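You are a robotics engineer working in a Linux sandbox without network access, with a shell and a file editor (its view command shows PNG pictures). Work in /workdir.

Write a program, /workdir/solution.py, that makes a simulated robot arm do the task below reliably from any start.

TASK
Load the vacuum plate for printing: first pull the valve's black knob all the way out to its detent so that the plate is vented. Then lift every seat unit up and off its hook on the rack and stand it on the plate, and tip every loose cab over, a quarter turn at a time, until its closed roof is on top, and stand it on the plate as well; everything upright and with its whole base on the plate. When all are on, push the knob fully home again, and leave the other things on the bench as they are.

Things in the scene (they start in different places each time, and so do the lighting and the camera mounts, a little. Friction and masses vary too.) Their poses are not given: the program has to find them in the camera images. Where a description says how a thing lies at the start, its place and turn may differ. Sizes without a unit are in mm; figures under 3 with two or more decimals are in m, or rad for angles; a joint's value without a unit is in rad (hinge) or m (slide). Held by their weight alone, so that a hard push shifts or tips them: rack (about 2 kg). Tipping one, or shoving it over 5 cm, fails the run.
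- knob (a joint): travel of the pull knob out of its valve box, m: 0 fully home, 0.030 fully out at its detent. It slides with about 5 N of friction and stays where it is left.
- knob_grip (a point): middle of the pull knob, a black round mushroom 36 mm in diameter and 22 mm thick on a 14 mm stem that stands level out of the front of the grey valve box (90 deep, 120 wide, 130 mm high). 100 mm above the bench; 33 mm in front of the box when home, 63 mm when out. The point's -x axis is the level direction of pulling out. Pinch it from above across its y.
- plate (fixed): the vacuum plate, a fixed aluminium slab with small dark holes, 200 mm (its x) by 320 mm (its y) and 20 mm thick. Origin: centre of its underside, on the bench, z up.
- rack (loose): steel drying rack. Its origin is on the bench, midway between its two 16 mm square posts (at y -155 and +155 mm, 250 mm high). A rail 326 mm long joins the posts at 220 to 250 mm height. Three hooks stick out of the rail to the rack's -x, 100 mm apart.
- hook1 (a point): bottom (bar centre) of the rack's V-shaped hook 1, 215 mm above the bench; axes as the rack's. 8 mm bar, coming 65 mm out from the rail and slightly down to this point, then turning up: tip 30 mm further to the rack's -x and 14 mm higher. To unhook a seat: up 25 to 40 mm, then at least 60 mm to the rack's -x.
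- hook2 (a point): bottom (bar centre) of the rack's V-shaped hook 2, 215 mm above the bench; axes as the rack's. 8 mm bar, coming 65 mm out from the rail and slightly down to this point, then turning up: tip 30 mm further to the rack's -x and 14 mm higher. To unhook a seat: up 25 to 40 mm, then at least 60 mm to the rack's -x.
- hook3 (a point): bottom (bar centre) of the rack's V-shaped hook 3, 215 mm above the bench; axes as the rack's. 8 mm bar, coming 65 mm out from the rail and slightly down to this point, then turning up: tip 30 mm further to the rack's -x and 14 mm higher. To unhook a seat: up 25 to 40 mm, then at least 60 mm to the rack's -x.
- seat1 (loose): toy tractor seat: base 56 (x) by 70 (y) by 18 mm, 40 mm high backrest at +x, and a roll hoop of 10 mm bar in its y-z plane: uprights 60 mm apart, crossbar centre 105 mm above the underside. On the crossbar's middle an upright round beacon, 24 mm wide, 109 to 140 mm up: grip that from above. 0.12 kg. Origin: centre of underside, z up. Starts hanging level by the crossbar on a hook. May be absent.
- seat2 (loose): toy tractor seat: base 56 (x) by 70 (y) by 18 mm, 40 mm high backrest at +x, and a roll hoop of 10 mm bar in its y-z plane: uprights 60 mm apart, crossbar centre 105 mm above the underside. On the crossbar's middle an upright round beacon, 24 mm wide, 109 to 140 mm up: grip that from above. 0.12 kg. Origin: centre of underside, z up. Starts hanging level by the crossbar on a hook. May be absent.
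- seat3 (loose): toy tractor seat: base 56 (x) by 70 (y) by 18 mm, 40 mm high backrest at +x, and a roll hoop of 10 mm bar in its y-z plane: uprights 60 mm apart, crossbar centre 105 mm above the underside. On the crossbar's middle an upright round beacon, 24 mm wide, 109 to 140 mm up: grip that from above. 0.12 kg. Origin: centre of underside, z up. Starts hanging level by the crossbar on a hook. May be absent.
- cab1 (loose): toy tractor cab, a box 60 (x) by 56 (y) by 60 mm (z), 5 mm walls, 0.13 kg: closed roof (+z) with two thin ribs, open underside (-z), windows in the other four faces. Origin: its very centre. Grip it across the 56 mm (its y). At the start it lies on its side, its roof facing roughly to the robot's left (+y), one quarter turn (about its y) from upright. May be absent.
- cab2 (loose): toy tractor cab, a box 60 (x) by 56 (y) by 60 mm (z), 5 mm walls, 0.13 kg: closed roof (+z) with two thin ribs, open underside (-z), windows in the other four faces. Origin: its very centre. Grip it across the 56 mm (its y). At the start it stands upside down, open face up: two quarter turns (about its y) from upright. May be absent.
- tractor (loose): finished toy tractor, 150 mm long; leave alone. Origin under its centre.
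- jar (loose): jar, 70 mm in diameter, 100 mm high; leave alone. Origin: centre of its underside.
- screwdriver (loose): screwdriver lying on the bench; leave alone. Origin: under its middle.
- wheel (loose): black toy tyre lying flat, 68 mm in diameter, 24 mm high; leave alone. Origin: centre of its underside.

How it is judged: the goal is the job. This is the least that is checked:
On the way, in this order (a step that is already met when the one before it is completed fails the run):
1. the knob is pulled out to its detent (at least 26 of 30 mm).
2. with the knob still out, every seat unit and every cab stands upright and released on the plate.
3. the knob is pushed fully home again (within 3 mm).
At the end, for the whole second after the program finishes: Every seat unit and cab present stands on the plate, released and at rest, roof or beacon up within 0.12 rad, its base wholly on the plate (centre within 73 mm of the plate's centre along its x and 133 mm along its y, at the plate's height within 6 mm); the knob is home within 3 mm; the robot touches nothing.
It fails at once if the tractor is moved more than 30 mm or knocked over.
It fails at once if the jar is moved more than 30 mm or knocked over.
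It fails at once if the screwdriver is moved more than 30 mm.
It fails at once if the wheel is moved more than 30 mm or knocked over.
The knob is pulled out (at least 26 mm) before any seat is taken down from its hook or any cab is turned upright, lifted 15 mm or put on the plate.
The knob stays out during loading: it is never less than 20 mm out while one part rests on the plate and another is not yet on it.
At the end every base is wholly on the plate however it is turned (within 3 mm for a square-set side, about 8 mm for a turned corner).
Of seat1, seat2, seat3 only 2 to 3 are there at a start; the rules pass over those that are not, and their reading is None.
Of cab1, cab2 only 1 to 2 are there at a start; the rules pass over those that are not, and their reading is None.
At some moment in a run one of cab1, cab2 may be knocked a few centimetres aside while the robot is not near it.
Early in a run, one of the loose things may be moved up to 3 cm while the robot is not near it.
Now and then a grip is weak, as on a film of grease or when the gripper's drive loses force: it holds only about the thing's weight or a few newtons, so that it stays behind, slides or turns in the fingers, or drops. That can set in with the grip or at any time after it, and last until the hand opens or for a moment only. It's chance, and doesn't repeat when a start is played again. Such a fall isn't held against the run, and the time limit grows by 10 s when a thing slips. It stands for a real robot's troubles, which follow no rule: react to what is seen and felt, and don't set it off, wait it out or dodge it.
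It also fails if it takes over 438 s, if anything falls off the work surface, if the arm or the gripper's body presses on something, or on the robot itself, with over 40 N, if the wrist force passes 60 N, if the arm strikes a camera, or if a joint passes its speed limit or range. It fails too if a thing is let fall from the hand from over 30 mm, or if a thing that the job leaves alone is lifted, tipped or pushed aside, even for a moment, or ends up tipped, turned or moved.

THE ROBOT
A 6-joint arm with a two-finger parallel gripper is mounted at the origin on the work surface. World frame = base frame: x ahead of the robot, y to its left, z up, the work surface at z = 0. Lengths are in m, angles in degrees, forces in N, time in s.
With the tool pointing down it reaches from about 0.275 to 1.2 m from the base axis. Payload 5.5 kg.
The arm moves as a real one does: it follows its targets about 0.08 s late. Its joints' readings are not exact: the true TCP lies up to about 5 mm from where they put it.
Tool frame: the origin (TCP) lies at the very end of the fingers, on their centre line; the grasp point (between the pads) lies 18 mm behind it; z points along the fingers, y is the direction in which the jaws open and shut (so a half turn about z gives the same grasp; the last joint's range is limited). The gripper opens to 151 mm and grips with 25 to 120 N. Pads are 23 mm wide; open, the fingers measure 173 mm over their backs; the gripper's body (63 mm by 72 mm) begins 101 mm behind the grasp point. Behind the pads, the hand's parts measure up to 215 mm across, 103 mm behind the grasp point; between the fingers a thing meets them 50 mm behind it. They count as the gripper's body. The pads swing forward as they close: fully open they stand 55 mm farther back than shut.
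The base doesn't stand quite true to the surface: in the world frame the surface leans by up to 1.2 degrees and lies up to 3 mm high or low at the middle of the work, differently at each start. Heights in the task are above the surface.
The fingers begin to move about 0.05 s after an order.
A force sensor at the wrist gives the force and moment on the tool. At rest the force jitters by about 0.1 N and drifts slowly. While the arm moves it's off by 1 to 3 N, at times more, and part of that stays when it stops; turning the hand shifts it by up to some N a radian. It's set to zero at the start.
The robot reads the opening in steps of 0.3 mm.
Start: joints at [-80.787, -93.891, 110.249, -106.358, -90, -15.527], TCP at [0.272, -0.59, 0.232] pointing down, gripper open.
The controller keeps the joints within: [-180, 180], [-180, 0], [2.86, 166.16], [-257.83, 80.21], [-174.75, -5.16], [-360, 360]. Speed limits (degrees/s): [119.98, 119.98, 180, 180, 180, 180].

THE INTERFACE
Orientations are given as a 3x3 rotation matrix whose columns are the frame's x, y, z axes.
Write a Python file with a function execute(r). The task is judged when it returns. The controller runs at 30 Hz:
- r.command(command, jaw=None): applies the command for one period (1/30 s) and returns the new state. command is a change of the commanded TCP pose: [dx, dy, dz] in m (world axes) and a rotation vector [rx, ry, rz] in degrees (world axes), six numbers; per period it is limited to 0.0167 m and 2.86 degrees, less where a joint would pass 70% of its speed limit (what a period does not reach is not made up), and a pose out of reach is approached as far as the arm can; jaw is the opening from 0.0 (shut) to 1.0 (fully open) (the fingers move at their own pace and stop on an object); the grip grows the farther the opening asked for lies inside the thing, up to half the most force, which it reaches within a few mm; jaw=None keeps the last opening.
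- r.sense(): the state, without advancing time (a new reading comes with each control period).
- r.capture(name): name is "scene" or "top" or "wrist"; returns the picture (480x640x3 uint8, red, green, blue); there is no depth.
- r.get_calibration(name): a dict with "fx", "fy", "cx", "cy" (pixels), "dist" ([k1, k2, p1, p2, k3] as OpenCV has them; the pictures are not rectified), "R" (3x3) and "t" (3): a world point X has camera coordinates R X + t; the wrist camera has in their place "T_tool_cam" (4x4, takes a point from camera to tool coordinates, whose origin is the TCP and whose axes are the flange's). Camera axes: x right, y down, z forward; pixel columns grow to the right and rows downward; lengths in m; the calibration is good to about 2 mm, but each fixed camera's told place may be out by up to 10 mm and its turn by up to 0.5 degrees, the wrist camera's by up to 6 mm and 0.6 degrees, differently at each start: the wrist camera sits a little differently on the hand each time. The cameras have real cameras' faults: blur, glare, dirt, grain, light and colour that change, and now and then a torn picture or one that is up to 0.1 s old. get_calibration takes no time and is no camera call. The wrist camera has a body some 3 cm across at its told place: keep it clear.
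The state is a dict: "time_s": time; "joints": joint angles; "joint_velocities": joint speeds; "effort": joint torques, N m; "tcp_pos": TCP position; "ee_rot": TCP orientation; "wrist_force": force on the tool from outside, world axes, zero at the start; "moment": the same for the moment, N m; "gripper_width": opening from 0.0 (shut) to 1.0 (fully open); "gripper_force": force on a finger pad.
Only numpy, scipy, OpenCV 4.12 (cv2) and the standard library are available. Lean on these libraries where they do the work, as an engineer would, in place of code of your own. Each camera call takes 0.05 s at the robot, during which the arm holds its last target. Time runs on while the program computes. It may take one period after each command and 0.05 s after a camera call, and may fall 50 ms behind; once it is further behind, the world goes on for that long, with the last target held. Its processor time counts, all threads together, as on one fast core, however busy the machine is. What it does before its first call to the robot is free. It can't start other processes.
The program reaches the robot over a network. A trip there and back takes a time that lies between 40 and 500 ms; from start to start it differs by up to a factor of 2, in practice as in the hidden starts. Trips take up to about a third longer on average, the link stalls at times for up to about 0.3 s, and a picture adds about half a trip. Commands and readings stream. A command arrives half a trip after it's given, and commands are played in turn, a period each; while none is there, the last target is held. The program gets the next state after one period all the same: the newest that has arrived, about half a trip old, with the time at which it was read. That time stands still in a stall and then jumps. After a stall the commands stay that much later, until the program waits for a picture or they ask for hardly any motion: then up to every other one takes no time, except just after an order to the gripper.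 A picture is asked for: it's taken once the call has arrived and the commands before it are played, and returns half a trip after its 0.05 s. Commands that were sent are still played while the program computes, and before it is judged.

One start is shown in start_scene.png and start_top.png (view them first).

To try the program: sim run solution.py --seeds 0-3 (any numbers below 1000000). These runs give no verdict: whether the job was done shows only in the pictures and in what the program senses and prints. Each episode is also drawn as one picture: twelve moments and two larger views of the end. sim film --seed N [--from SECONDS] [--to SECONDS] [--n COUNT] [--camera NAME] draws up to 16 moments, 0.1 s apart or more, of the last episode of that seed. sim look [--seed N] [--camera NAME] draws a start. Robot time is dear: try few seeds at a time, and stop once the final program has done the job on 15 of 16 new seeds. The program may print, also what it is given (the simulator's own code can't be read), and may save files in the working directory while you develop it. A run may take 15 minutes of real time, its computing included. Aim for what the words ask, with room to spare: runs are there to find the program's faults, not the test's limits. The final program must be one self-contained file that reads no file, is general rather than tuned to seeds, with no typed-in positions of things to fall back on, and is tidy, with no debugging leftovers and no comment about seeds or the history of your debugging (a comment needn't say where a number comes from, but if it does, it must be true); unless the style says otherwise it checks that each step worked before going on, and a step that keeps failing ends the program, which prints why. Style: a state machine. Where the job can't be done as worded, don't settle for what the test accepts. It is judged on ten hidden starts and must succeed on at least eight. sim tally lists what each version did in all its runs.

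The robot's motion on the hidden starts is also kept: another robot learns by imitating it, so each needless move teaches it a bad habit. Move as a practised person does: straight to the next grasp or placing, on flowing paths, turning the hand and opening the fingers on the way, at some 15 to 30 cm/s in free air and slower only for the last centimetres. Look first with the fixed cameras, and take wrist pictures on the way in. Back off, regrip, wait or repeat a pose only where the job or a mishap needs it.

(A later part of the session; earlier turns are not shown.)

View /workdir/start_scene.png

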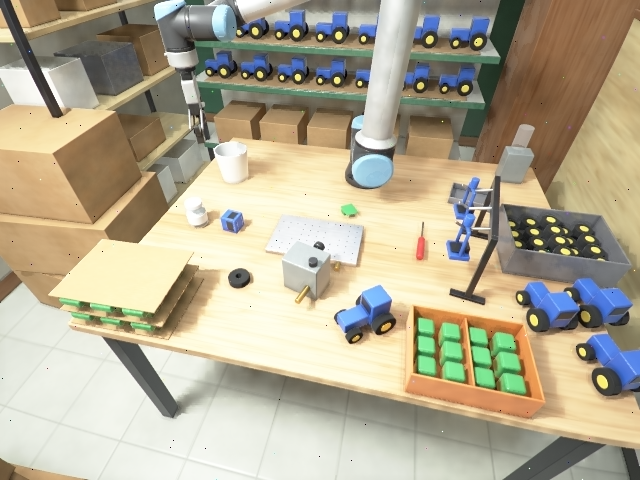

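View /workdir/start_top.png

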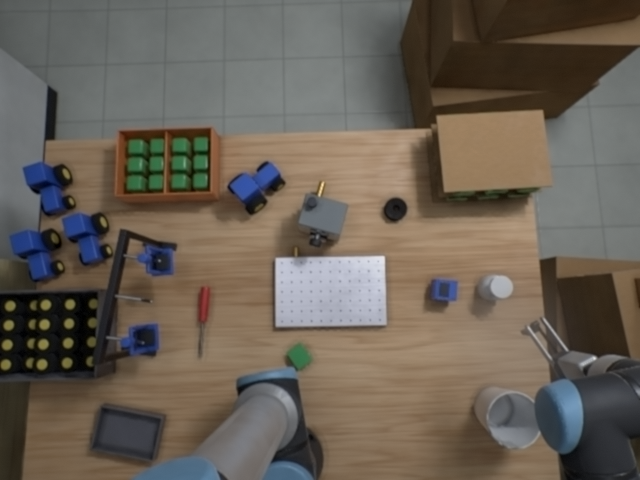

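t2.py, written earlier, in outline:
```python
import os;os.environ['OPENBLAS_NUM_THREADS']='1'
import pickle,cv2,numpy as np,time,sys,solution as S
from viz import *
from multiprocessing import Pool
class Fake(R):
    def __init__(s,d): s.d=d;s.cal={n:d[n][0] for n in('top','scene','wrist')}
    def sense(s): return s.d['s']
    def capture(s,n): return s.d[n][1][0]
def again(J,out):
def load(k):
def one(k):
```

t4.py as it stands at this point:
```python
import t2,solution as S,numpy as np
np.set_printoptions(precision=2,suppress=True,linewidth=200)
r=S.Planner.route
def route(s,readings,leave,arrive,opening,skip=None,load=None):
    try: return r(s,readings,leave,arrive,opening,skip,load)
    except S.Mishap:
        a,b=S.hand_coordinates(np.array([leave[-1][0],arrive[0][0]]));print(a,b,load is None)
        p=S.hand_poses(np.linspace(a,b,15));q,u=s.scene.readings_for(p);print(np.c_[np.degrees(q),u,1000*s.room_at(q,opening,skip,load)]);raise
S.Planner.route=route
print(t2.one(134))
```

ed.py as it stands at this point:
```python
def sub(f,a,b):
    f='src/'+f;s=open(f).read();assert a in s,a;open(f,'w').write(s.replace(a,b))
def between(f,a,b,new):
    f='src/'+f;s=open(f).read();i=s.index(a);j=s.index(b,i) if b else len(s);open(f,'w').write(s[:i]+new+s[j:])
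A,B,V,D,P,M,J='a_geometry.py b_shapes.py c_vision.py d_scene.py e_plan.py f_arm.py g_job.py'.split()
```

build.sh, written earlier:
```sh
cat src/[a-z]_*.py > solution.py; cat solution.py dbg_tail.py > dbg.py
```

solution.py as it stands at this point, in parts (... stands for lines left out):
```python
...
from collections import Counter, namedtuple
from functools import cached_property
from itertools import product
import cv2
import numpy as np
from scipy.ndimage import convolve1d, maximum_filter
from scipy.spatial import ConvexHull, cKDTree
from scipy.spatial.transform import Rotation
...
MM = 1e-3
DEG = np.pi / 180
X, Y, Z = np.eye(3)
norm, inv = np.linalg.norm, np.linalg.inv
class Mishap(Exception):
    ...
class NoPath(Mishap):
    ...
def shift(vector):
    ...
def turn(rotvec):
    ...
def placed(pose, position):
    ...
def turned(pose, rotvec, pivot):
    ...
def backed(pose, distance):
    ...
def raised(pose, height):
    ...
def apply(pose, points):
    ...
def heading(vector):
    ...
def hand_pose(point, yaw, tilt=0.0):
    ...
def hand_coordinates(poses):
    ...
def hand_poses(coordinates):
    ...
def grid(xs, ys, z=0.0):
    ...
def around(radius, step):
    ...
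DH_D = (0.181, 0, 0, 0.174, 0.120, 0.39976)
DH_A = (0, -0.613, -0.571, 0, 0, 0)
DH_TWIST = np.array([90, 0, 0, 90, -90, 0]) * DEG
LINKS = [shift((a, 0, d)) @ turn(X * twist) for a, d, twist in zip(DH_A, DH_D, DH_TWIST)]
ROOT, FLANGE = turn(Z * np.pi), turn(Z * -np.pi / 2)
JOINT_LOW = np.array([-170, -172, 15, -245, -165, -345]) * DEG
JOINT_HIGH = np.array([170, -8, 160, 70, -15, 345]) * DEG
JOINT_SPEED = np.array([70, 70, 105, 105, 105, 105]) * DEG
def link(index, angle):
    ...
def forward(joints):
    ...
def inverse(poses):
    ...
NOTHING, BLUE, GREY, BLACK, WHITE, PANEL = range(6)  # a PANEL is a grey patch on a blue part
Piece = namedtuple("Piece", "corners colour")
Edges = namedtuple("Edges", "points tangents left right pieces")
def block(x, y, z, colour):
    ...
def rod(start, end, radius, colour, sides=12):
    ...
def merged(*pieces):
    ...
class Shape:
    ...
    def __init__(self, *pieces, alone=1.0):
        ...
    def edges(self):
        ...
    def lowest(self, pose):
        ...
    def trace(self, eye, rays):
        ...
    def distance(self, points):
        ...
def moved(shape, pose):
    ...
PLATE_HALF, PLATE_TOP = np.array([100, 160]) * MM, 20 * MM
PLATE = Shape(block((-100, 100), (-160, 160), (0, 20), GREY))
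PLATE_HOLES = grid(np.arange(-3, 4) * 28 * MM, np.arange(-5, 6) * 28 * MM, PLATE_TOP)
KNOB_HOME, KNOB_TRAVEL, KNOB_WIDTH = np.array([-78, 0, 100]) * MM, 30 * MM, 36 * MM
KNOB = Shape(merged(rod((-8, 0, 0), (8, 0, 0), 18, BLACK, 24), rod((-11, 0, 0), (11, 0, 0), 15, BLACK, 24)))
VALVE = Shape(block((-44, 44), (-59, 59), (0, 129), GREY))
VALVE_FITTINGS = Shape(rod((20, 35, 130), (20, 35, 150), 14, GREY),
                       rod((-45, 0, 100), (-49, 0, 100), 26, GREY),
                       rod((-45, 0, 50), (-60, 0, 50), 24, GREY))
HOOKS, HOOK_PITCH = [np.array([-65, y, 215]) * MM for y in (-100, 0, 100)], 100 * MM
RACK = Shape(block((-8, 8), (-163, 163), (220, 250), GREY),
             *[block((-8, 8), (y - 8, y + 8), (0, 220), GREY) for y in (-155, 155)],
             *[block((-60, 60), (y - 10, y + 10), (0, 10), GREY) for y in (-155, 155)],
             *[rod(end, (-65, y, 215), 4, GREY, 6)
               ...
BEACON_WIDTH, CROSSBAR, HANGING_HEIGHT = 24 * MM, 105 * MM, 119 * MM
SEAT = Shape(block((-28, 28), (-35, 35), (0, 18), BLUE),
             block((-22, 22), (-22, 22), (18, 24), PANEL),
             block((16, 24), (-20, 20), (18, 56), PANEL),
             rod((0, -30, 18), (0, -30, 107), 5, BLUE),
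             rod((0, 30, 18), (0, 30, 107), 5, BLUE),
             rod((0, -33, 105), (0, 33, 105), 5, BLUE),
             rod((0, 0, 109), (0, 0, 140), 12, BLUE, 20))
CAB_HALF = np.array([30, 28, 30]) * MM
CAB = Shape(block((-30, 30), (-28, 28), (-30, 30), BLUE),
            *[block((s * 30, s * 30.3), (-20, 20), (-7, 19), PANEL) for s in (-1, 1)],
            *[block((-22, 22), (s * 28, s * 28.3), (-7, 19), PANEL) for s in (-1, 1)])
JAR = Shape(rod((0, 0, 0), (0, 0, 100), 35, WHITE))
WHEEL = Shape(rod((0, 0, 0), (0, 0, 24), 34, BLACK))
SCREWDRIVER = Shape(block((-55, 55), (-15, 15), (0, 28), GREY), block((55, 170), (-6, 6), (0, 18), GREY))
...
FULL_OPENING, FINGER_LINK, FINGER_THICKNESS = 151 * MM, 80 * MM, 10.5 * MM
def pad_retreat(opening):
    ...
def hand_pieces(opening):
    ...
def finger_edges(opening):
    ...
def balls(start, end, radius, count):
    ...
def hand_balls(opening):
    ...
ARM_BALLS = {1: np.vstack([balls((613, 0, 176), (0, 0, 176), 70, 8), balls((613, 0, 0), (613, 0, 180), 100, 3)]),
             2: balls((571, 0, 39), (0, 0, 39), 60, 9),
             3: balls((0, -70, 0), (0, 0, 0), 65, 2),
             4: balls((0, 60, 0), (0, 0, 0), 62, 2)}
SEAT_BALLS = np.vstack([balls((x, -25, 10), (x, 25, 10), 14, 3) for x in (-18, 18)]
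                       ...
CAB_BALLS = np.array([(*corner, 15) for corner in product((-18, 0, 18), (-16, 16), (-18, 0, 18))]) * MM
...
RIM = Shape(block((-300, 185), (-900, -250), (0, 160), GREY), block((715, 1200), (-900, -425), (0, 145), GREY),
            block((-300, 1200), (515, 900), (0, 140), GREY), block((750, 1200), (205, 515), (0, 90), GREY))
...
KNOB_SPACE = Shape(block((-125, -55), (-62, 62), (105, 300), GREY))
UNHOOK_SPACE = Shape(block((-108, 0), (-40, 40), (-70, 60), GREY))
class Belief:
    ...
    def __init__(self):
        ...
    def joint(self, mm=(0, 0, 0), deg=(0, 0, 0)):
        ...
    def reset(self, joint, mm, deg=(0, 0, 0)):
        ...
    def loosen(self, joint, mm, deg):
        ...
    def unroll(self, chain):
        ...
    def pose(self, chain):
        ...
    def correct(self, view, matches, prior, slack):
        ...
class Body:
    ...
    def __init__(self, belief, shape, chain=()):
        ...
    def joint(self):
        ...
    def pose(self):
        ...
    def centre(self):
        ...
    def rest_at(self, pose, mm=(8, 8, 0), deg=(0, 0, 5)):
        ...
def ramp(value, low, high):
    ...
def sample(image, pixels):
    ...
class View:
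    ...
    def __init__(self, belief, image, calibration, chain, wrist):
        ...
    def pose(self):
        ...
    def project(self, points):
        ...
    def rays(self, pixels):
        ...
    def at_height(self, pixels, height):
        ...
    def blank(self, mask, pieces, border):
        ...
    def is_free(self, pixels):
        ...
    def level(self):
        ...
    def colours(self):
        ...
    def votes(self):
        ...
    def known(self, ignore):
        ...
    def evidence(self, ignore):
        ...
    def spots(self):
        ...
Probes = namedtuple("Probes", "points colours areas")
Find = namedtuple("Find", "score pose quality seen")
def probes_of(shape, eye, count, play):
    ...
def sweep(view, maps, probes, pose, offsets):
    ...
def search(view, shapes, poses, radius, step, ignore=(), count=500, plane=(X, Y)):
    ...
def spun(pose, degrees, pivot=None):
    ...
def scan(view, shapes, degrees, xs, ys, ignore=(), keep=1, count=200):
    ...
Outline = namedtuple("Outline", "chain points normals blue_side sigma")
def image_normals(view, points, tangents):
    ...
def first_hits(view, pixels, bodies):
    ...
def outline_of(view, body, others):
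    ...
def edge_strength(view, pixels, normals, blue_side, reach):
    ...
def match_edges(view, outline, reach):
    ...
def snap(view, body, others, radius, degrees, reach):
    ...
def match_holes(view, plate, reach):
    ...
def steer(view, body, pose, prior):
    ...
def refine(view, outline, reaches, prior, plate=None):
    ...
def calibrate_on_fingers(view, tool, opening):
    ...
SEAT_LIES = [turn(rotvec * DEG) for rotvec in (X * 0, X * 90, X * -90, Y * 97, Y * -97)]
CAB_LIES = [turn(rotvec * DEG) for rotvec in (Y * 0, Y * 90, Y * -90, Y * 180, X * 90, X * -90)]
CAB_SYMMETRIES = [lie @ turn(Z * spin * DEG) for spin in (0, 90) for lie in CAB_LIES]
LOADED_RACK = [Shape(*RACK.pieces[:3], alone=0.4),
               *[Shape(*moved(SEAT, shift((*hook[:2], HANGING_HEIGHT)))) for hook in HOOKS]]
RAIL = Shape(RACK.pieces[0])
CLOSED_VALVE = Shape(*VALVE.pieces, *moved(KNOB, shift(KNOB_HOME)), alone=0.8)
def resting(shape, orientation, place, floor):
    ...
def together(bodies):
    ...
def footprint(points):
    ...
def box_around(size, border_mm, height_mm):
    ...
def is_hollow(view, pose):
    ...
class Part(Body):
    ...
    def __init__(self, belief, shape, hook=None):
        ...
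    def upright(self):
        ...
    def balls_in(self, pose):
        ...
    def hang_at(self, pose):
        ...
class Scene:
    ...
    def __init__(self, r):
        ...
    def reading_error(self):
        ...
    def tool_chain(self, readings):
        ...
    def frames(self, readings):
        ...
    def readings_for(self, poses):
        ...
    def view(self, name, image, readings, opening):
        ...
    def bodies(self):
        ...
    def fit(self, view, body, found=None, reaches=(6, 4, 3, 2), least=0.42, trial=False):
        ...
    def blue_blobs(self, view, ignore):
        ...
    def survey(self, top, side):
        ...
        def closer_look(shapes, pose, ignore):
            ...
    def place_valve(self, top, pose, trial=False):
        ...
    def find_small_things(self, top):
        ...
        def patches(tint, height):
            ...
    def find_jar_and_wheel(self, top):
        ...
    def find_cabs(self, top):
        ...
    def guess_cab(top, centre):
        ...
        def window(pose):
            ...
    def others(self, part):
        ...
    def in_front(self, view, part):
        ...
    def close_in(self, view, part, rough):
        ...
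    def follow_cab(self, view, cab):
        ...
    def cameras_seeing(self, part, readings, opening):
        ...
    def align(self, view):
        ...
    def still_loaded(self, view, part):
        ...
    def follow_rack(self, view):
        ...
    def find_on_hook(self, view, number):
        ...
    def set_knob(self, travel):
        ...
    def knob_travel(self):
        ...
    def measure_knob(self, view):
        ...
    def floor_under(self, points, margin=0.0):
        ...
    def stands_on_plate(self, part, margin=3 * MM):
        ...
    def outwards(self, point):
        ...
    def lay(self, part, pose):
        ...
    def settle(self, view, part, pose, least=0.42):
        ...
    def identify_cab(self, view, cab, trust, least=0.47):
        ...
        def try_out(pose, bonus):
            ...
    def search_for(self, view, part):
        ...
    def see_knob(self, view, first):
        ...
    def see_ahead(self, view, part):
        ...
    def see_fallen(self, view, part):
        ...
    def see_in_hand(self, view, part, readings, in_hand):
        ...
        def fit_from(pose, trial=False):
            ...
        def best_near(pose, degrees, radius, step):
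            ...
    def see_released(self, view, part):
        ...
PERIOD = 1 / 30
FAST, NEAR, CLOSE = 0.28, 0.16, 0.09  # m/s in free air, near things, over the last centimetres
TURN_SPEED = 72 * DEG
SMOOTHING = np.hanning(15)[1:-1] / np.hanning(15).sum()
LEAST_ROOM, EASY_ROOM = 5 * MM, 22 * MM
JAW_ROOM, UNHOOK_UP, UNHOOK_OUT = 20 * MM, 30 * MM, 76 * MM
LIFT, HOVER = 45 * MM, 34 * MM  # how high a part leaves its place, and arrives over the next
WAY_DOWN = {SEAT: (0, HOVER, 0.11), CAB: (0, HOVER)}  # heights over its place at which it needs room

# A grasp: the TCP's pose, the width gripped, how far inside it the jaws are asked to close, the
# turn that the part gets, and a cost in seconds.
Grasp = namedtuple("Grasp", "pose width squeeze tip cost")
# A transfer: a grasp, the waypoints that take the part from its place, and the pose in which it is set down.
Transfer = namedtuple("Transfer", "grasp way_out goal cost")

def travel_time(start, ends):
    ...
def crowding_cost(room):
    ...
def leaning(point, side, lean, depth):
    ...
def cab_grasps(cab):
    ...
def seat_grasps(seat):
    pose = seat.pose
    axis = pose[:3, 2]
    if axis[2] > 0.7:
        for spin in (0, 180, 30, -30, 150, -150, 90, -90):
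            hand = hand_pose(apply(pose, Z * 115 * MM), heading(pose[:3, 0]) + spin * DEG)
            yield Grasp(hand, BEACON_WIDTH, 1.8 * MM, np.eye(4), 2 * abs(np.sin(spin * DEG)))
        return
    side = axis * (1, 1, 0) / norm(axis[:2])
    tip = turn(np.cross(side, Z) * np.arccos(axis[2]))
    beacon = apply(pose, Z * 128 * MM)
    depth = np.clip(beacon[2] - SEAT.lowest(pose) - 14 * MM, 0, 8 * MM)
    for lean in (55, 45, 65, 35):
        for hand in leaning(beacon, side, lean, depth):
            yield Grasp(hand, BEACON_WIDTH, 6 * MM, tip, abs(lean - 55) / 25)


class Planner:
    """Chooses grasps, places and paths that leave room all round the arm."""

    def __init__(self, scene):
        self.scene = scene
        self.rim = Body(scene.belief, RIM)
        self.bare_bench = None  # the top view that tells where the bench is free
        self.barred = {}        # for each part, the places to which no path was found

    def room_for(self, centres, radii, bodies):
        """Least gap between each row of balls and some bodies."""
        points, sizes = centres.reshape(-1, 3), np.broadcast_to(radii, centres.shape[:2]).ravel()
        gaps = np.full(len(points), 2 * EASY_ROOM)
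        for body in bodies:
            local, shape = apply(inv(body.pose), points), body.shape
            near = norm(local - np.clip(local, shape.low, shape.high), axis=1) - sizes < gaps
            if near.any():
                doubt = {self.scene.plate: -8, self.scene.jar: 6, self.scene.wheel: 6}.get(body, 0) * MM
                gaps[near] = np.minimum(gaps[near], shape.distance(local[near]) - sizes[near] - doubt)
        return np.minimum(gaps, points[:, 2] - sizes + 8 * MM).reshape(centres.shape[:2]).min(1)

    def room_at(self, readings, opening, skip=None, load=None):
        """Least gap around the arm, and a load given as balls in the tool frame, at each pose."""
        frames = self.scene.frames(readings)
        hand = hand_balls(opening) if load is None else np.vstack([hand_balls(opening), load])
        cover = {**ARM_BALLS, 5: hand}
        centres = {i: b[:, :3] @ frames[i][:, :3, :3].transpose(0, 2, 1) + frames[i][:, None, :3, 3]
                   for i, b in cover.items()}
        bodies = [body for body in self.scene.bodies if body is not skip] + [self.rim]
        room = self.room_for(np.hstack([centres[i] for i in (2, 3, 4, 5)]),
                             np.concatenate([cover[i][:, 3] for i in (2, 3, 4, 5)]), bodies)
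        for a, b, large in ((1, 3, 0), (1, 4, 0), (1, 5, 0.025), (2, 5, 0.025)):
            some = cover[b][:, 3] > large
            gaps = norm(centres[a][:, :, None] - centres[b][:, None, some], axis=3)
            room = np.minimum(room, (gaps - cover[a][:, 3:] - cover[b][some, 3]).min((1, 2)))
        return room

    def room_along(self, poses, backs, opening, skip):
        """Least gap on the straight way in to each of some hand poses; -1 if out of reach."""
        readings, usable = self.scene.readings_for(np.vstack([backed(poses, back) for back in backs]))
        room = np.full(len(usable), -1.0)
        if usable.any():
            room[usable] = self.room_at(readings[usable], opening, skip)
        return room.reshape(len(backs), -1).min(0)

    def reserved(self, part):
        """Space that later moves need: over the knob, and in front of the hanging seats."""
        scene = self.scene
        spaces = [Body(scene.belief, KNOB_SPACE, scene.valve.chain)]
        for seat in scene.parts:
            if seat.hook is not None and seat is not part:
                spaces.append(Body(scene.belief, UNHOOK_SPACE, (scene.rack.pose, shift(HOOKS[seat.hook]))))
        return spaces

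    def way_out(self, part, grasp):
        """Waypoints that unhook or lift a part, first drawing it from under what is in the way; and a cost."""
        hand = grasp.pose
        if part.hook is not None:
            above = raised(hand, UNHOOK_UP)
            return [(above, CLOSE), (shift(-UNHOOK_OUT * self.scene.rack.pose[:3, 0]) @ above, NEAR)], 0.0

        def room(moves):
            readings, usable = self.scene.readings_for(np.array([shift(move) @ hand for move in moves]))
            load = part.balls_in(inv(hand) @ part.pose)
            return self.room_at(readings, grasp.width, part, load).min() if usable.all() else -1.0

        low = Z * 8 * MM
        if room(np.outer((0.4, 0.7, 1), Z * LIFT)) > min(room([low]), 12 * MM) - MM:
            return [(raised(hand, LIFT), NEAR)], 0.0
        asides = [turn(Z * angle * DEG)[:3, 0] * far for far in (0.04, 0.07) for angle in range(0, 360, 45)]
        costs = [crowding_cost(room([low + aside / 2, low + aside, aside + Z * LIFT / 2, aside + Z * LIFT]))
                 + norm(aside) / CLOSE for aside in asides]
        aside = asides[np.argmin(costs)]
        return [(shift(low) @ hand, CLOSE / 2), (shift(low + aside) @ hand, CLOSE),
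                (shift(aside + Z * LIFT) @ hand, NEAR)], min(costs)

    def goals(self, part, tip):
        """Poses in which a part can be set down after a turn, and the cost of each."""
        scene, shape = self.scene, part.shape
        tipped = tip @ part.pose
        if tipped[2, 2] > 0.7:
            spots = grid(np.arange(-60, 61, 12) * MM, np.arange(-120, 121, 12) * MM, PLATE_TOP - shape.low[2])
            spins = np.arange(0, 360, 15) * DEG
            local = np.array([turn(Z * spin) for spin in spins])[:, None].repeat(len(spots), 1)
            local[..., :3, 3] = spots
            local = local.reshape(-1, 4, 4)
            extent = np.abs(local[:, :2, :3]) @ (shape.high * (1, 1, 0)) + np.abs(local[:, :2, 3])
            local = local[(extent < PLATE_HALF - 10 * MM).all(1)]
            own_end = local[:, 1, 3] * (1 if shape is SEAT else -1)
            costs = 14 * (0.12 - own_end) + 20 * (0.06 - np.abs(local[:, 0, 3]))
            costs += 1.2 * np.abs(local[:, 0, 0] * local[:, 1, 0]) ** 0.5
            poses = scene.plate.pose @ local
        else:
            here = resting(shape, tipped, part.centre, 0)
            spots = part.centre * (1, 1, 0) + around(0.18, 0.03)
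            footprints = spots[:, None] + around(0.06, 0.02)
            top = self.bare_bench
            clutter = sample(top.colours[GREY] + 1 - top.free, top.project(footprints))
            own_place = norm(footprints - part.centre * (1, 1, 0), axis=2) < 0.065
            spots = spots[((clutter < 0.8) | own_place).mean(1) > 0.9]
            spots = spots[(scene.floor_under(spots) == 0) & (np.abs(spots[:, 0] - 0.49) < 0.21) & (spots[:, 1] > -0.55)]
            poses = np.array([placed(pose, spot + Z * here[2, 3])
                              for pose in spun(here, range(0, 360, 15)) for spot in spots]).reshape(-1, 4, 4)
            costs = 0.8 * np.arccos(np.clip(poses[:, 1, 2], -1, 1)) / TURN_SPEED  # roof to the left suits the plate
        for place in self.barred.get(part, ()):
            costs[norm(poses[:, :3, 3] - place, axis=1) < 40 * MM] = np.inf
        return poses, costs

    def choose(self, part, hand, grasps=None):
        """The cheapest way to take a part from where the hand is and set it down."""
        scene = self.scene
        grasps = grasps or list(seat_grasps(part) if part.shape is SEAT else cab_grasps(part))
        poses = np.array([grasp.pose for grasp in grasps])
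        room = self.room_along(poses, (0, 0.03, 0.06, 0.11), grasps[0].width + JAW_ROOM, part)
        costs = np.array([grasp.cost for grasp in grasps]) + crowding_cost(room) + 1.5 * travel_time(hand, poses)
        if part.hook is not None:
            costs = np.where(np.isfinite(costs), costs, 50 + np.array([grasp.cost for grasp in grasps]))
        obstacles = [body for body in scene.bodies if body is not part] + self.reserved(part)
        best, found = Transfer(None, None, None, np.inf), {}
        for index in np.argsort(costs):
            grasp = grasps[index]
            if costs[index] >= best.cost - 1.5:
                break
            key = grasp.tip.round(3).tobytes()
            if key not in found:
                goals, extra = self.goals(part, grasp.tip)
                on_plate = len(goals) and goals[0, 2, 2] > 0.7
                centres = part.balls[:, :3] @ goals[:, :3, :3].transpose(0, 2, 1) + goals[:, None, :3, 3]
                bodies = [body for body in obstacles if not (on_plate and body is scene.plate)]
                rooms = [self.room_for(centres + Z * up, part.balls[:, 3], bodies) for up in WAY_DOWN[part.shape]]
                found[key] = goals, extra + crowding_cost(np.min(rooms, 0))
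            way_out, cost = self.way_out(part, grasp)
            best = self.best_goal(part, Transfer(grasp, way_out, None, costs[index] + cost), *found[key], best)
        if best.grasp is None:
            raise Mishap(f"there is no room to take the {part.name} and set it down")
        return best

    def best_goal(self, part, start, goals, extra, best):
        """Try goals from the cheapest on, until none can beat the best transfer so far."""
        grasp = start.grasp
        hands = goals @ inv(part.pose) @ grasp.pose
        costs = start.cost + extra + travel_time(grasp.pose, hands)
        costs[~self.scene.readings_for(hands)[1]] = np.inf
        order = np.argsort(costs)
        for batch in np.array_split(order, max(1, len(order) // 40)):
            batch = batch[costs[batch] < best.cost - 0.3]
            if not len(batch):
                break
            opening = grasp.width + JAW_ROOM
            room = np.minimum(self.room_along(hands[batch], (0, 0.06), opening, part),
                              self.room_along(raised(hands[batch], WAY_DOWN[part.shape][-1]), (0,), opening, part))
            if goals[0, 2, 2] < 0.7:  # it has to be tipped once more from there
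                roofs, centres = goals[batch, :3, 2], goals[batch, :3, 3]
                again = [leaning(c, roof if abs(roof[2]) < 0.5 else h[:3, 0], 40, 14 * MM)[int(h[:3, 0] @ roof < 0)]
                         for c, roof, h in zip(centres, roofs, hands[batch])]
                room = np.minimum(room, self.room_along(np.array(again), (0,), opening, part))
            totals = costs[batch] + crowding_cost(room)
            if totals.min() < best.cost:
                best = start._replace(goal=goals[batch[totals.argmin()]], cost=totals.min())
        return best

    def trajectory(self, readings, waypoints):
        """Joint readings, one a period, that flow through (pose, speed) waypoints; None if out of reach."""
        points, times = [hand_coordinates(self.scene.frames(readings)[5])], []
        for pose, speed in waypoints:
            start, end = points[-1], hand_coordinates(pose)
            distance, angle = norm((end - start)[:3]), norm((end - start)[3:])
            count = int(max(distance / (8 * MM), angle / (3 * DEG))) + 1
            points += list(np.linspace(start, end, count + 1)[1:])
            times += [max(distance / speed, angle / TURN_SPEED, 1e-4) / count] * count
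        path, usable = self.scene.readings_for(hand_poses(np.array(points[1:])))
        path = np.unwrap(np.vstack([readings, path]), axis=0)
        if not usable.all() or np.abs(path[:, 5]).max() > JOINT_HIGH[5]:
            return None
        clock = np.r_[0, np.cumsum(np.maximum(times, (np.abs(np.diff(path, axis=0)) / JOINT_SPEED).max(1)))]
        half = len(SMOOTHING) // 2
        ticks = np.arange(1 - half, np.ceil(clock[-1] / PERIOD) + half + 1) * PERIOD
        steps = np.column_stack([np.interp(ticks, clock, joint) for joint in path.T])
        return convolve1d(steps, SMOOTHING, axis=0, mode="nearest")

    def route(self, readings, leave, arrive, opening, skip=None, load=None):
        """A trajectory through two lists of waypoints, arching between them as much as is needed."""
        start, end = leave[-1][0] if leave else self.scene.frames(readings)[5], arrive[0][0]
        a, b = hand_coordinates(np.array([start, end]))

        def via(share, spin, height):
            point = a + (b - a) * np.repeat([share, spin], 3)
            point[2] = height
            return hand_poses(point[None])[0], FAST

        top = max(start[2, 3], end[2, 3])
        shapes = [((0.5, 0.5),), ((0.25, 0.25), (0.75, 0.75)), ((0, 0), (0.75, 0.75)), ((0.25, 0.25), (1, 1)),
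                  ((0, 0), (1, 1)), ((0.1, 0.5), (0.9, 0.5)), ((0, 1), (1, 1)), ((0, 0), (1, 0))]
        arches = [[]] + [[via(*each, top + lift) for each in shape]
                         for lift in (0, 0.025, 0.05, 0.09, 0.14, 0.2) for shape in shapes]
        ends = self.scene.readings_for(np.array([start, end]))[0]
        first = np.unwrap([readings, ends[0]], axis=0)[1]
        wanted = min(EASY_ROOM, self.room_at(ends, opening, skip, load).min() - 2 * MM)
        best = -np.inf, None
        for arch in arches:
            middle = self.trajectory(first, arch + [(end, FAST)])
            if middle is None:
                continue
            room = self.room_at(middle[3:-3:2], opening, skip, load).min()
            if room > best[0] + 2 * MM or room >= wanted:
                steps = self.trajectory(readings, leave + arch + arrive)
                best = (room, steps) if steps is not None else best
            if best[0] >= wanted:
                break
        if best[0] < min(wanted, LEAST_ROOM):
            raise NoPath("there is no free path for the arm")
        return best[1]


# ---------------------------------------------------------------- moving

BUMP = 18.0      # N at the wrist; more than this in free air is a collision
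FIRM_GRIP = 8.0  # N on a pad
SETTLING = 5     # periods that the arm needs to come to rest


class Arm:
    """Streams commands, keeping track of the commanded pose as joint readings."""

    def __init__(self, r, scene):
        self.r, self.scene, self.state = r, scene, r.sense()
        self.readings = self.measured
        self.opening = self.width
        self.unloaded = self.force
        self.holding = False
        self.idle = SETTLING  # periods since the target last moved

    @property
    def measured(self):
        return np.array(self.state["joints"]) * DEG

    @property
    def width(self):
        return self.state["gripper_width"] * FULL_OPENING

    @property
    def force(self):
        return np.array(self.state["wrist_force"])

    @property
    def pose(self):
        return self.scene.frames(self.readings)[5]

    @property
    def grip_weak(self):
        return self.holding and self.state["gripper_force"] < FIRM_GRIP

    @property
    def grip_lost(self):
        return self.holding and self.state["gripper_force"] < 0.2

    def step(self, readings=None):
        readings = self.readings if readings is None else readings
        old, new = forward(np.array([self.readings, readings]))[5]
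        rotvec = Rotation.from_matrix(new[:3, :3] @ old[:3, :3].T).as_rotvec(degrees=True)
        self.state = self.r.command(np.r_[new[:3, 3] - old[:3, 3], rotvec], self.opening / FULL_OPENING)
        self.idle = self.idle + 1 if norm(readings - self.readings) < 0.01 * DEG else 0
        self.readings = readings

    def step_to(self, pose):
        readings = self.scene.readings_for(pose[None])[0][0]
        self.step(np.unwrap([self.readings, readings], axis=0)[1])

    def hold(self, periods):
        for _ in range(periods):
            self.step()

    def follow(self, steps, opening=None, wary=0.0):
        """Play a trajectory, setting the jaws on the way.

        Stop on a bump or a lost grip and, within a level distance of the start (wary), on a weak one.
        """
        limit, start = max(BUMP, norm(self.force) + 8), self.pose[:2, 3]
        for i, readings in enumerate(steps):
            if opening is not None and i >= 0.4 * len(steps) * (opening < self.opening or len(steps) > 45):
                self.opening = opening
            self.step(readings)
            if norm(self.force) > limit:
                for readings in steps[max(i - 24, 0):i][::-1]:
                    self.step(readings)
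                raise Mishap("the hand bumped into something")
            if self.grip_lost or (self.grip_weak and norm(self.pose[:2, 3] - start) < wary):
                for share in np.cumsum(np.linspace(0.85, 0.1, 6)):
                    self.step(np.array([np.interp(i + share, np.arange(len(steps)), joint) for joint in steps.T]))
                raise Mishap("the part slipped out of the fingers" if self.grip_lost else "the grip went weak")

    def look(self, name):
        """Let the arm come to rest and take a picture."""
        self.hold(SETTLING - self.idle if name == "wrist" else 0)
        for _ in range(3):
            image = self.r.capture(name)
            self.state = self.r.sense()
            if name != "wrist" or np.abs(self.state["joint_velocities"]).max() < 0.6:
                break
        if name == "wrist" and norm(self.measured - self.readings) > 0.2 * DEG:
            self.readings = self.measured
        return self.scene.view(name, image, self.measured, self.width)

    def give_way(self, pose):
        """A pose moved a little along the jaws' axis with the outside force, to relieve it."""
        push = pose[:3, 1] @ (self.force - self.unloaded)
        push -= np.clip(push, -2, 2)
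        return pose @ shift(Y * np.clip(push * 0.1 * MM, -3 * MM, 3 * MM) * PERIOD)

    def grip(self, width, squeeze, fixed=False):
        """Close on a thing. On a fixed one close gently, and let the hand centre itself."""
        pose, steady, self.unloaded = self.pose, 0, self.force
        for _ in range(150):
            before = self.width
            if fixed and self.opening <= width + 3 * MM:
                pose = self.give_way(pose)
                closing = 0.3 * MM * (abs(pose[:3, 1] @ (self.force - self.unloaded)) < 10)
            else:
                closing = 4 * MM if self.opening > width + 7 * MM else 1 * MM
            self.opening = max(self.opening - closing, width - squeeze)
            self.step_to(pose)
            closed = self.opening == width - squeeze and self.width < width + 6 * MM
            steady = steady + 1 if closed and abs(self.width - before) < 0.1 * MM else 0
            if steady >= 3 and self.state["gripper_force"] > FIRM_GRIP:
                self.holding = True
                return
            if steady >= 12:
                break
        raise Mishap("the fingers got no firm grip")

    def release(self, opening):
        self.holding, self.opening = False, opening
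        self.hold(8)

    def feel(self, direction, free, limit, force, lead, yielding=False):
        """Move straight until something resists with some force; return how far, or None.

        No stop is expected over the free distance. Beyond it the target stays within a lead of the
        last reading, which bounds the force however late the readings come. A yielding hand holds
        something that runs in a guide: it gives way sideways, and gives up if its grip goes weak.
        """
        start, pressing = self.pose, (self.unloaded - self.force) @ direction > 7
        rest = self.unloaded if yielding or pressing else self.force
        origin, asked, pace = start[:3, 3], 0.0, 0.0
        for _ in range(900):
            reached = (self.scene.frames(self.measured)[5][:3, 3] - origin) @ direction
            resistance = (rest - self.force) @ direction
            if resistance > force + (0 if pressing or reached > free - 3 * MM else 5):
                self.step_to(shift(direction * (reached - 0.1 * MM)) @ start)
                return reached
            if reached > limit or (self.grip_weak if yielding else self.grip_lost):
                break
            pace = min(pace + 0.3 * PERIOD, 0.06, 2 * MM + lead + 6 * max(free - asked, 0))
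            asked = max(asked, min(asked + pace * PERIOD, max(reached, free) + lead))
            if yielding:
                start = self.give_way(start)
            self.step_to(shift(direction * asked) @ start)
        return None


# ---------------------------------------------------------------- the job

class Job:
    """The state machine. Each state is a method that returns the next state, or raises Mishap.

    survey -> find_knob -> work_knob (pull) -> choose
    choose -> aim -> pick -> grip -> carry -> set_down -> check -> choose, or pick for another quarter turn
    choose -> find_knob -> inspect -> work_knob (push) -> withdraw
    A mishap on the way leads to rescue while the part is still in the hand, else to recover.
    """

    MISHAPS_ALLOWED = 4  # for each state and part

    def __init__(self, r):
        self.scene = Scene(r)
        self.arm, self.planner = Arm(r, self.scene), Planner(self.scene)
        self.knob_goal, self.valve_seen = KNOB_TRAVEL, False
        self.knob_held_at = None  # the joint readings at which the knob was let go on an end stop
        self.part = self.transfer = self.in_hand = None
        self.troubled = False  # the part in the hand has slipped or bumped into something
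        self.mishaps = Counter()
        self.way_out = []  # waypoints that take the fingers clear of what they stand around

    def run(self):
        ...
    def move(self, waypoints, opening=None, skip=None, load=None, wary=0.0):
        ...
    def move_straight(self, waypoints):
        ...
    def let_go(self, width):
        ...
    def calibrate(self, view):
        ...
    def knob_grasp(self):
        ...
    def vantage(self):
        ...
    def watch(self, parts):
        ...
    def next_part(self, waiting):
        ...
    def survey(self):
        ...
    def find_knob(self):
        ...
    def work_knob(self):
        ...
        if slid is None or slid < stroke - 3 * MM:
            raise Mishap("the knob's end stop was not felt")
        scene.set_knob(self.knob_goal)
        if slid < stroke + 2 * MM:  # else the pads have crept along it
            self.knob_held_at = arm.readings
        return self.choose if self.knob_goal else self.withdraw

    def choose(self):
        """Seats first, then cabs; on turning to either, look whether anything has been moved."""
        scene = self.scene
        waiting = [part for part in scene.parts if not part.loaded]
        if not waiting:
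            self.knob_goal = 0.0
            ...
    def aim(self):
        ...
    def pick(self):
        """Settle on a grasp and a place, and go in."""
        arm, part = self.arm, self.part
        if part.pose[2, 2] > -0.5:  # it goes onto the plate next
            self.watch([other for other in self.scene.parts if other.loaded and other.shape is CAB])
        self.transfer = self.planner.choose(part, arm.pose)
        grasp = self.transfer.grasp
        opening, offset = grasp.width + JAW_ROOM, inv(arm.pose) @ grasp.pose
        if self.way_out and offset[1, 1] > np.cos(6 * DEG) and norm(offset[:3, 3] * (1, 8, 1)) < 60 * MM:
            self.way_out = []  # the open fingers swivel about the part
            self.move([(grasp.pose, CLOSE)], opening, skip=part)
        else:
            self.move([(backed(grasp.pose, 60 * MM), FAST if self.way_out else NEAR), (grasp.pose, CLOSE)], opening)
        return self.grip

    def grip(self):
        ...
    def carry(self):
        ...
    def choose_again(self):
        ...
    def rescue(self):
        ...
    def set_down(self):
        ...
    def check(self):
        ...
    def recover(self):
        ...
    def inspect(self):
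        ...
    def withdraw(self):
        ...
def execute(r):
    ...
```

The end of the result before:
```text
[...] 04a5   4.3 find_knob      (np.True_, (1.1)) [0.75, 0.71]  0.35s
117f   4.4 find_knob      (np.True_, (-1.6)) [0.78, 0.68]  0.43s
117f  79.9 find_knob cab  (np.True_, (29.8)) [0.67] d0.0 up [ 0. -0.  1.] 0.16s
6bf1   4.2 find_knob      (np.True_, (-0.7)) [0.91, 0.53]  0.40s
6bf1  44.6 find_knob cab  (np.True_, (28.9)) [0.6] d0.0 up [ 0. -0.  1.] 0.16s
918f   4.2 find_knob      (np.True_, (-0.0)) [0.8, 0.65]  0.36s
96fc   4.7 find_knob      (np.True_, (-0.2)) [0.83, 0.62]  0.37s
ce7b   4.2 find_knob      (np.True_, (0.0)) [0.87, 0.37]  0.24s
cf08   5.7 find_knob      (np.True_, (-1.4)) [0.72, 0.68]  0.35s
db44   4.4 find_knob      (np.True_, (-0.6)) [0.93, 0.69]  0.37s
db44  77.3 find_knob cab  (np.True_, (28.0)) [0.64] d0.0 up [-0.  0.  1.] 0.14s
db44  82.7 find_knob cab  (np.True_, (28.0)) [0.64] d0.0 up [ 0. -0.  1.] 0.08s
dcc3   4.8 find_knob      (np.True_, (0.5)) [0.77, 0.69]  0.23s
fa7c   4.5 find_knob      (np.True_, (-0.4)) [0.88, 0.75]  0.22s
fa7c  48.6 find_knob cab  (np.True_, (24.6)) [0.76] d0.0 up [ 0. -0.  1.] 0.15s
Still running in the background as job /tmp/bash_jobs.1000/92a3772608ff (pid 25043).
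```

```bash
kill -- -$(cat /tmp/bash_jobs.1000/92a3772608ff/pid); cd /workdir; cat /tmp/bash_jobs.1000/92a3772608ff/stderr | tail; wc -l d/t2.txt; cut -c1-150 d/t2.txt | tail -5; for k in 0 10 "'cf08'"; do timeout 60 python3 -c "
import faulthandler;faulthandler.dump_traceback_later(40)
import t2;print(t2.one($k))" 2>&1 | tail -12 | cut -c1-330; done
```

```text
0 d/t2.txt
0 low22 T36 cpu2.4/0.4 s[0>0 w24 o2 r21/38 t11 @48,120] s[0>0 w24 o2 r24/28 t11 @-48,120] c[45>-45 w56 o1 r28/28 t91 @-60,-108] c[35>-55 w56 o1 r29/25 t95 @-34,-371] c[45>-45 w56 o1 r23/18 t90 @60,-36] k35
Timeout (0:00:40)!
Thread 0x00007f7d3b2b3780 (most recent call first):
  File "/workdir/solution.py", line 223 in distance
  File "/workdir/solution.py", line 1413 in room_for
  File "/workdir/solution.py", line 1424 in room_at
  File "/workdir/solution.py", line 1437 in room_along
  File "/workdir/solution.py", line 1544 in best_goal
  File "/workdir/solution.py", line 1527 in choose
  File "/workdir/solution.py", line 1927 in pick
  File "/workdir/t2.py", line 39 in one
  File "<string>", line 3 in <module>
cf08 low18 T42 cpu7.5/1.0 s[0>0 w24 o2 r22/44 t64 @-60,24] s[0>0 w24 o2 r22/17 t26 @-12,108] s[0>0 w24 o2 r21/18 t26 @24,24] c[35>-55 w56 o1 r25/27 t90 @104,-351] c[35>-55 w56 o1 r29/25 t90 @-60,-108] c[45>-45 w56 o1 r28/10 t114 @24,-108] k23
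```

```bash
cd /workdir; cat > t4.py <<'E'
import faulthandler;faulthandler.dump_traceback_later(30,exit=True)
import t2,solution as S,numpy as np,time
np.set_printoptions(precision=3,suppress=True,linewidth=200)
c=S.Planner.choose
def ch(s,part,hand,g=None):
    t=time.time();r=c(s,part,hand,g);print(part.name,part.hook,'%.2fs cost %.1f'%(time.time()-t,r.cost),(np.linalg.inv(s.scene.plate.pose)@r.goal)[:2,3],g is not None,flush=True);return r
S.Planner.choose=ch
print(t2.one(10))
E
timeout 60 python3 t4.py 2>&1 | head -40; sed -n 28,48p t2.py; wc -l solution.py src/*
```

```text
seat 1 0.66s cost 5.4 [0.024 0.048] False
seat 1 0.53s cost 2.9 [0.024 0.048] False
seat 2 0.71s cost 3.4 [-0.06  0.06] False
seat 2 0.71s cost 2.8 [-0.06  0.06] False
seat 0 0.76s cost 5.5 [ 0.048 -0.036] False
seat 0 0.60s cost 3.8 [ 0.048 -0.036] False
cab None 0.57s cost 5.8 [-0.024 -0.108] False
cab None 0.69s cost 4.4 [-0.024 -0.108] False
cab None 0.44s cost 6.8 [-0.101 -0.466] False
cab None 0.39s cost 5.0 [-0.101 -0.466] False
cab None 1.10s cost 15.7 [-0.101 -0.466] False
cab None 0.95s cost 14.3 [-0.101 -0.466] False
cab None 0.91s cost 14.3 [-0.101 -0.466] False
cab None 0.94s cost 14.3 [-0.101 -0.466] False
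cab None 0.95s cost 14.3 [-0.101 -0.466] False
cab None 0.98s cost 14.9 [-0.101 -0.466] False
cab None 0.95s cost 14.3 [-0.101 -0.466] False
cab None 0.92s cost 14.3 [-0.101 -0.466] False
cab None 0.89s cost 14.3 [-0.101 -0.466] False
cab None 0.91s cost 14.3 [-0.101 -0.466] False
cab None 0.92s cost 14.3 [-0.101 -0.466] False
cab None 0.92s cost 14.9 [-0.101 -0.466] False
cab None 0.91s cost 14.3 [-0.101 -0.466] False
cab None 0.92s cost 14.3 [-0.101 -0.466] False
cab None 0.96s cost 14.3 [-0.101 -0.466] False
cab None 0.99s cost 14.3 [-0.101 -0.466] False
cab None 0.98s cost 14.3 [-0.101 -0.466] False
cab None 1.00s cost 14.9 [-0.101 -0.466] False
cab None 0.94s cost 14.3 [-0.101 -0.466] False
cab None 1.01s cost 14.3 [-0.101 -0.466] False
cab None 1.01s cost 14.3 [-0.101 -0.466] False
Timeout (0:00:30)!
Thread 0x00007f7701b3b780 (most recent call first):
  File "/workdir/solution.py", line 1409 in room_for
  File "/workdir/solution.py", line 1524 in choose
  File "/workdir/t4.py", line 6 in ch
  File "/workdir/solution.py", line 1927 in pick
  File "/workdir/t2.py", line 39 in one
  File "/workdir/t4.py", line 8 in <module>
        if opening: arm.opening=opening
    arm.follow=follow;arm.grip=lambda w,*a,**k:setattr(arm,'opening',w);arm.release=lambda o:setattr(arm,'opening',o)
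    try:
        J.move([(J.knob_grasp()@S.shift((-.01,0,-.1)),S.FAST)],.06);J.move_straight([(J.knob_grasp(),.1)]);sc.set_knob(.03);J.move_straight([(J.knob_grasp(),.1)]);J.let_go(.036)
        while True:
            w=[p for p in sc.parts if not p.loaded]
            if not w:break
            J.part=part=J.next_part(w)
            t=time.time();g=pl.choose(part,arm.pose).grasp
            J.move([(S.backed(g.pose,.08 if part.hook is not None else .11),S.FAST)],g.width+S.JAW_ROOM);cpu.append(time.time()-t)
            for n in range(5):
                t=time.time();J.pick();J.grip();cpu.append(time.time()-t);tr=J.transfer;g=tr.grasp
                r1=pl.room_along(g.pose[None],(0,.03),g.width+S.JAW_ROOM,part)[0]
                t=time.time();J._c=1;again(J,out);tr=J.transfer;J._c=0;cpu.append(time.time()-t);part.hook=None;part.chain=(tr.goal,)
                h=tr.goal@np.linalg.inv(J.in_hand);J.move_straight([(h,.1)]);J.let_go(g.width)
                r2=pl.room_along(h[None],(0,),g.width+S.JAW_ROOM,part)[0]
                lean=lambda p:round(np.degrees(np.arcsin(-p[2,0])))
                loc=(np.linalg.inv(sc.plate.pose)@tr.goal)[:2,3]*1000
                out.append(f"{part.name[0]}[{lean(g.pose)}>{lean(h)} w{g.width*1000:.0f} o{len(tr.way_out)} r{r1*1000:.0f}/{r2*1000:.0f} t{np.degrees(np.linalg.norm((S.hand_coordinates(g.pose)-S.hand_coordinates(h))[3:])):.0f} @{loc[0]:.0f},{loc[1]:.0f}]")
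                if sc.stands_on_plate(part): part.loaded=True;break
        J.move([(J.knob_grasp()@S.shift((-.01,0,-.1)),S.FAST)],.06)
  2062 solution.py
   148 src/a_geometry.py
   186 src/b_shapes.py
   437 src/c_vision.py
   548 src/d_scene.py
   287 src/e_plan.py
   146 src/f_arm.py
   310 src/g_job.py
  4124 total
```

```bash
cd /workdir && python3 - <<'E'
from ed import *
sub(P,"WAY_DOWN = {SEAT: (0, HOVER, 0.11), CAB: (0, HOVER)}  # heights over its place at which it needs room\n","")
between(P,"    def goals(self","    def choose(self",'''    def plate_goals(self, part):
        """Poses in which a part can stand on the plate, and their costs: seats to the left, cabs to the right."""
        shape = part.shape
        spots = grid(np.arange(-60, 61, 12) * MM, np.arange(-120, 121, 12) * MM, PLATE_TOP - shape.low[2])
        local = np.array(spun(np.eye(4), range(0, 360, 15)))[:, None].repeat(len(spots), 1)
        local[..., :3, 3] = spots
        local = local.reshape(-1, 4, 4)
        extent = np.abs(local[:, :2, :3]) @ (shape.high * (1, 1, 0)) + np.abs(local[:, :2, 3])
        local = local[(extent < PLATE_HALF - 10 * MM).all(1)]
        costs = 20 * (0.12 - local[:, 1, 3]) if shape is SEAT else 14 * (0.12 + local[:, 1, 3])
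        costs += 20 * (0.06 - np.abs(local[:, 0, 3])) + 1.2 * np.abs(local[:, 0, 0] * local[:, 1, 0]) ** 0.5
        return self.scene.plate.pose @ local, costs

    def bench_goals(self, part, orientation):
        """Poses on bare bench near a part, and their costs: a roof to the left suits the last turn."""
        top, centre = self.bare_bench, part.centre * (1, 1, 0)
        spots = centre + around(0.18, 0.03)
        footprints = spots[:, None] + around(0.06, 0.02)
        clutter = sample(top.colours[GREY] + 1 - top.free, top.project(footprints))
        bare = ((clutter < 0.8) | (norm(footprints - centre, axis=2) < 0.065)).mean(1) > 0.9
        handy = (np.abs(spots[:, 0] - 0.49) < 0.21) & (spots[:, 1] > -0.55)
        spots = spots[bare & handy & (self.scene.floor_under(spots) == 0)]
        here = resting(part.shape, orientation, centre, 0)
        poses = [placed(pose, spot + Z * here[2, 3]) for pose in spun(here, range(0, 360, 15)) for spot in spots]
        poses = np.reshape(poses, (-1, 4, 4))
        return poses, 0.8 * np.arccos(np.clip(poses[:, 1, 2], -1, 1)) / TURN_SPEED

    def goals(self, part, tip, on_plate):
        """Poses in which a part can be set down after a turn, and the cost of each."""
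        scene = self.scene
        poses, costs = self.plate_goals(part) if on_plate else self.bench_goals(part, tip @ part.pose)
        bodies = [body for body in scene.bodies if body is not part and not (on_plate and body is scene.plate)]
        centres = part.balls[:, :3] @ poses[:, :3, :3].transpose(0, 2, 1) + poses[:, None, :3, 3]
        rooms = [self.room_for(centres + Z * up, part.balls[:, 3], bodies + self.reserved(part)) for up in (0, HOVER)]
        costs += crowding_cost(np.minimum(*rooms))
        if part.shape is SEAT:  # it is best let down from above, not threaded in under the hooks
            costs += 1.5 * (self.room_for(centres + Z * 0.11, part.balls[:, 3], [scene.rack]) < LEAST_ROOM)
        for place in self.barred.get(part, ()):
            costs[norm(poses[:, :3, 3] - place, axis=1) < 40 * MM] = np.inf
        return poses, costs

''')
between(P,"        obstacles = [body for body in scene.bodies if body is not part] + self.reserved","        if best.grasp is None",'''        options = []
        for grasp, cost in zip(grasps, costs):
            comes_upright = (grasp.tip @ part.pose)[2, 2] > 0.7
            options.append((cost, grasp, comes_upright))
            if comes_upright and part.shape is CAB and part.pose[2, 2] < 0.7:
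                options.append((cost + 8, grasp, False))  # by way of the bench, if the plate is crowded
        best, found = Transfer(None, None, None, np.inf), {}
        for cost, grasp, on_plate in sorted(options, key=lambda option: option[0]):
            if cost >= best.cost - 1.5:
                break
            key = grasp.tip.round(3).tobytes(), on_plate
            if key not in found:
                found[key] = self.goals(part, grasp.tip, on_plate)
            way_out, extra = self.way_out(part, grasp)
            best = self.best_goal(part, Transfer(grasp, way_out, None, cost + extra), *found[key], best)
''')
sub(P,"        scene = self.scene\n        grasps = grasps or","        grasps = grasps or")
sub(P,"raised(hands[batch], WAY_DOWN[part.shape][-1])","raised(hands[batch], HOVER)")
sub(J,'''        if part.pose[2, 2] > -0.5:  # it goes''','''        self.picks[part] += 1
        if self.picks[part] > self.PICKS_ALLOWED:
            raise Mishap(f"the {part.name} has been handled too often without reaching the plate")
        if part.pose[2, 2] > -0.5:  # it goes''')
sub(J,"        self.mishaps = Counter()\n","        self.mishaps, self.picks = Counter(), Counter()\n")
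sub(J,"    MISHAPS_ALLOWED = 4  # for each state and part\n","    MISHAPS_ALLOWED = 4  # for each state and part\n    PICKS_ALLOWED = 12   # for each part\n")
E
sh build.sh; H=$(ls d/run_*_00.shot | cut -c7-10 | paste -sd,); timeout 900 python3 -u t2.py "list(range(36))+'$H'.split(',')+list(range(100,136))" > d/t2.txt; wc -l d/t2.txt; grep "FAIL\|AGAIN\|^cf08\|^10 \|^110 \|w60\|\[0>0 w56" d/t2.txt | sed 's/0>0 w24 o2 //g';  cut -d' ' -f3 d/t2.txt | tr '\n' ' '; cut -d' ' -f4 d/t2.txt | sort | tail -3
```

```text
83 d/t2.txt
7 low15 T39 cpu3.6/0.6 s[r19/44 t10 @48,120] s[r18/28 t4 @-48,120] c[0>0 w56 o1 r33/33 t30 @-67,-258] c[35>-55 w56 o1 r29/27 t90 @-60,-108] c[35>-55 w56 o1 r29/27 t95 @163,-357] c[35>-55 w56 o1 r29/7 t91 @24,-108] k35
10 low14 T42 cpu5.9/0.7 s[r18/15 t6 @36,84] s[r21/26 t90 @-60,60] s[r18/44 t6 @48,0] c[-45>45 w56 o1 r9/28 t91 @60,-108] c[-25>65 w56 o1 r30/25 t91 @-101,-466] c[-35>55 w56 o1 r29/9 t90 @-60,-60] k35
cf08 low8 T41 cpu7.2/1.0 s[r22/44 t26 @-48,36] s[r22/26 t26 @-48,108] AGAIN s[r21/27 t49 @36,48] c[35>-55 w56 o1 r25/27 t90 @104,-351] c[35>-55 w56 o1 r29/25 t90 @-60,-108] c[45>-45 w56 o1 r28/13 t99 @-60,-36] k29
107 low22 T39 cpu4.5/0.7 s[r19/44 t10 @48,120] s[r18/28 t4 @-48,120] c[0>0 w56 o1 r33/33 t30 @-55,-260] c[45>-45 w56 o1 r28/28 t90 @-60,-108] c[35>-55 w56 o1 r16/27 t91 @152,-357] c[45>-45 w56 o1 r20/17 t90 @-60,0] k35
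110 low21 T46 cpu7.4/0.8 s[r18/15 t6 @36,84] s[r21/26 t90 @-60,60] s[r18/44 t6 @48,0] c[25>25 w56 o1 r25/30 t15 @30,-316] c[-45>45 w56 o1 r26/28 t90 @60,-108] c[35>-55 w56 o1 r20/27 t162 @-71,-457] c[45>-45 w56 o1 r28/16 t91 @-60,-48] k35
117 low18 T36 cpu4.7/0.7 s[r23/29 t25 @48,120] s[r21/28 t19 @-48,120] c[45>-45 w60 o1 r22/27 t127 @86,-380] c[45>-45 w60 o1 r18/29 t90 @48,-120] c[45>-45 w56 o1 r28/26 t90 @-48,-108] k35
T36 T26 T35 T31 T36 T31 T25 T39 T31 T37 T42 T35 T38 T31 T29 T42 T26 T36 T36 T39 T36 T30 T44 T46 T30 T42 T44 T37 T30 T35 T25 T44 T35 T32 T43 T31 T41 T35 T45 T25 T35 T30 T31 T41 T42 T44 T25 T36 T26 T35 T31 T37 T31 T25 T39 T31 T37 T46 T35 T39 T31 T29 T42 T26 T36 T36 T39 T36 T30 T45 T44 T29 T42 T45 T37 T31 T35 T25 T45 T35 T32 T44 T31 cpu7.8/1.2
cpu8.4/0.9
cpu9.0/2.3
```

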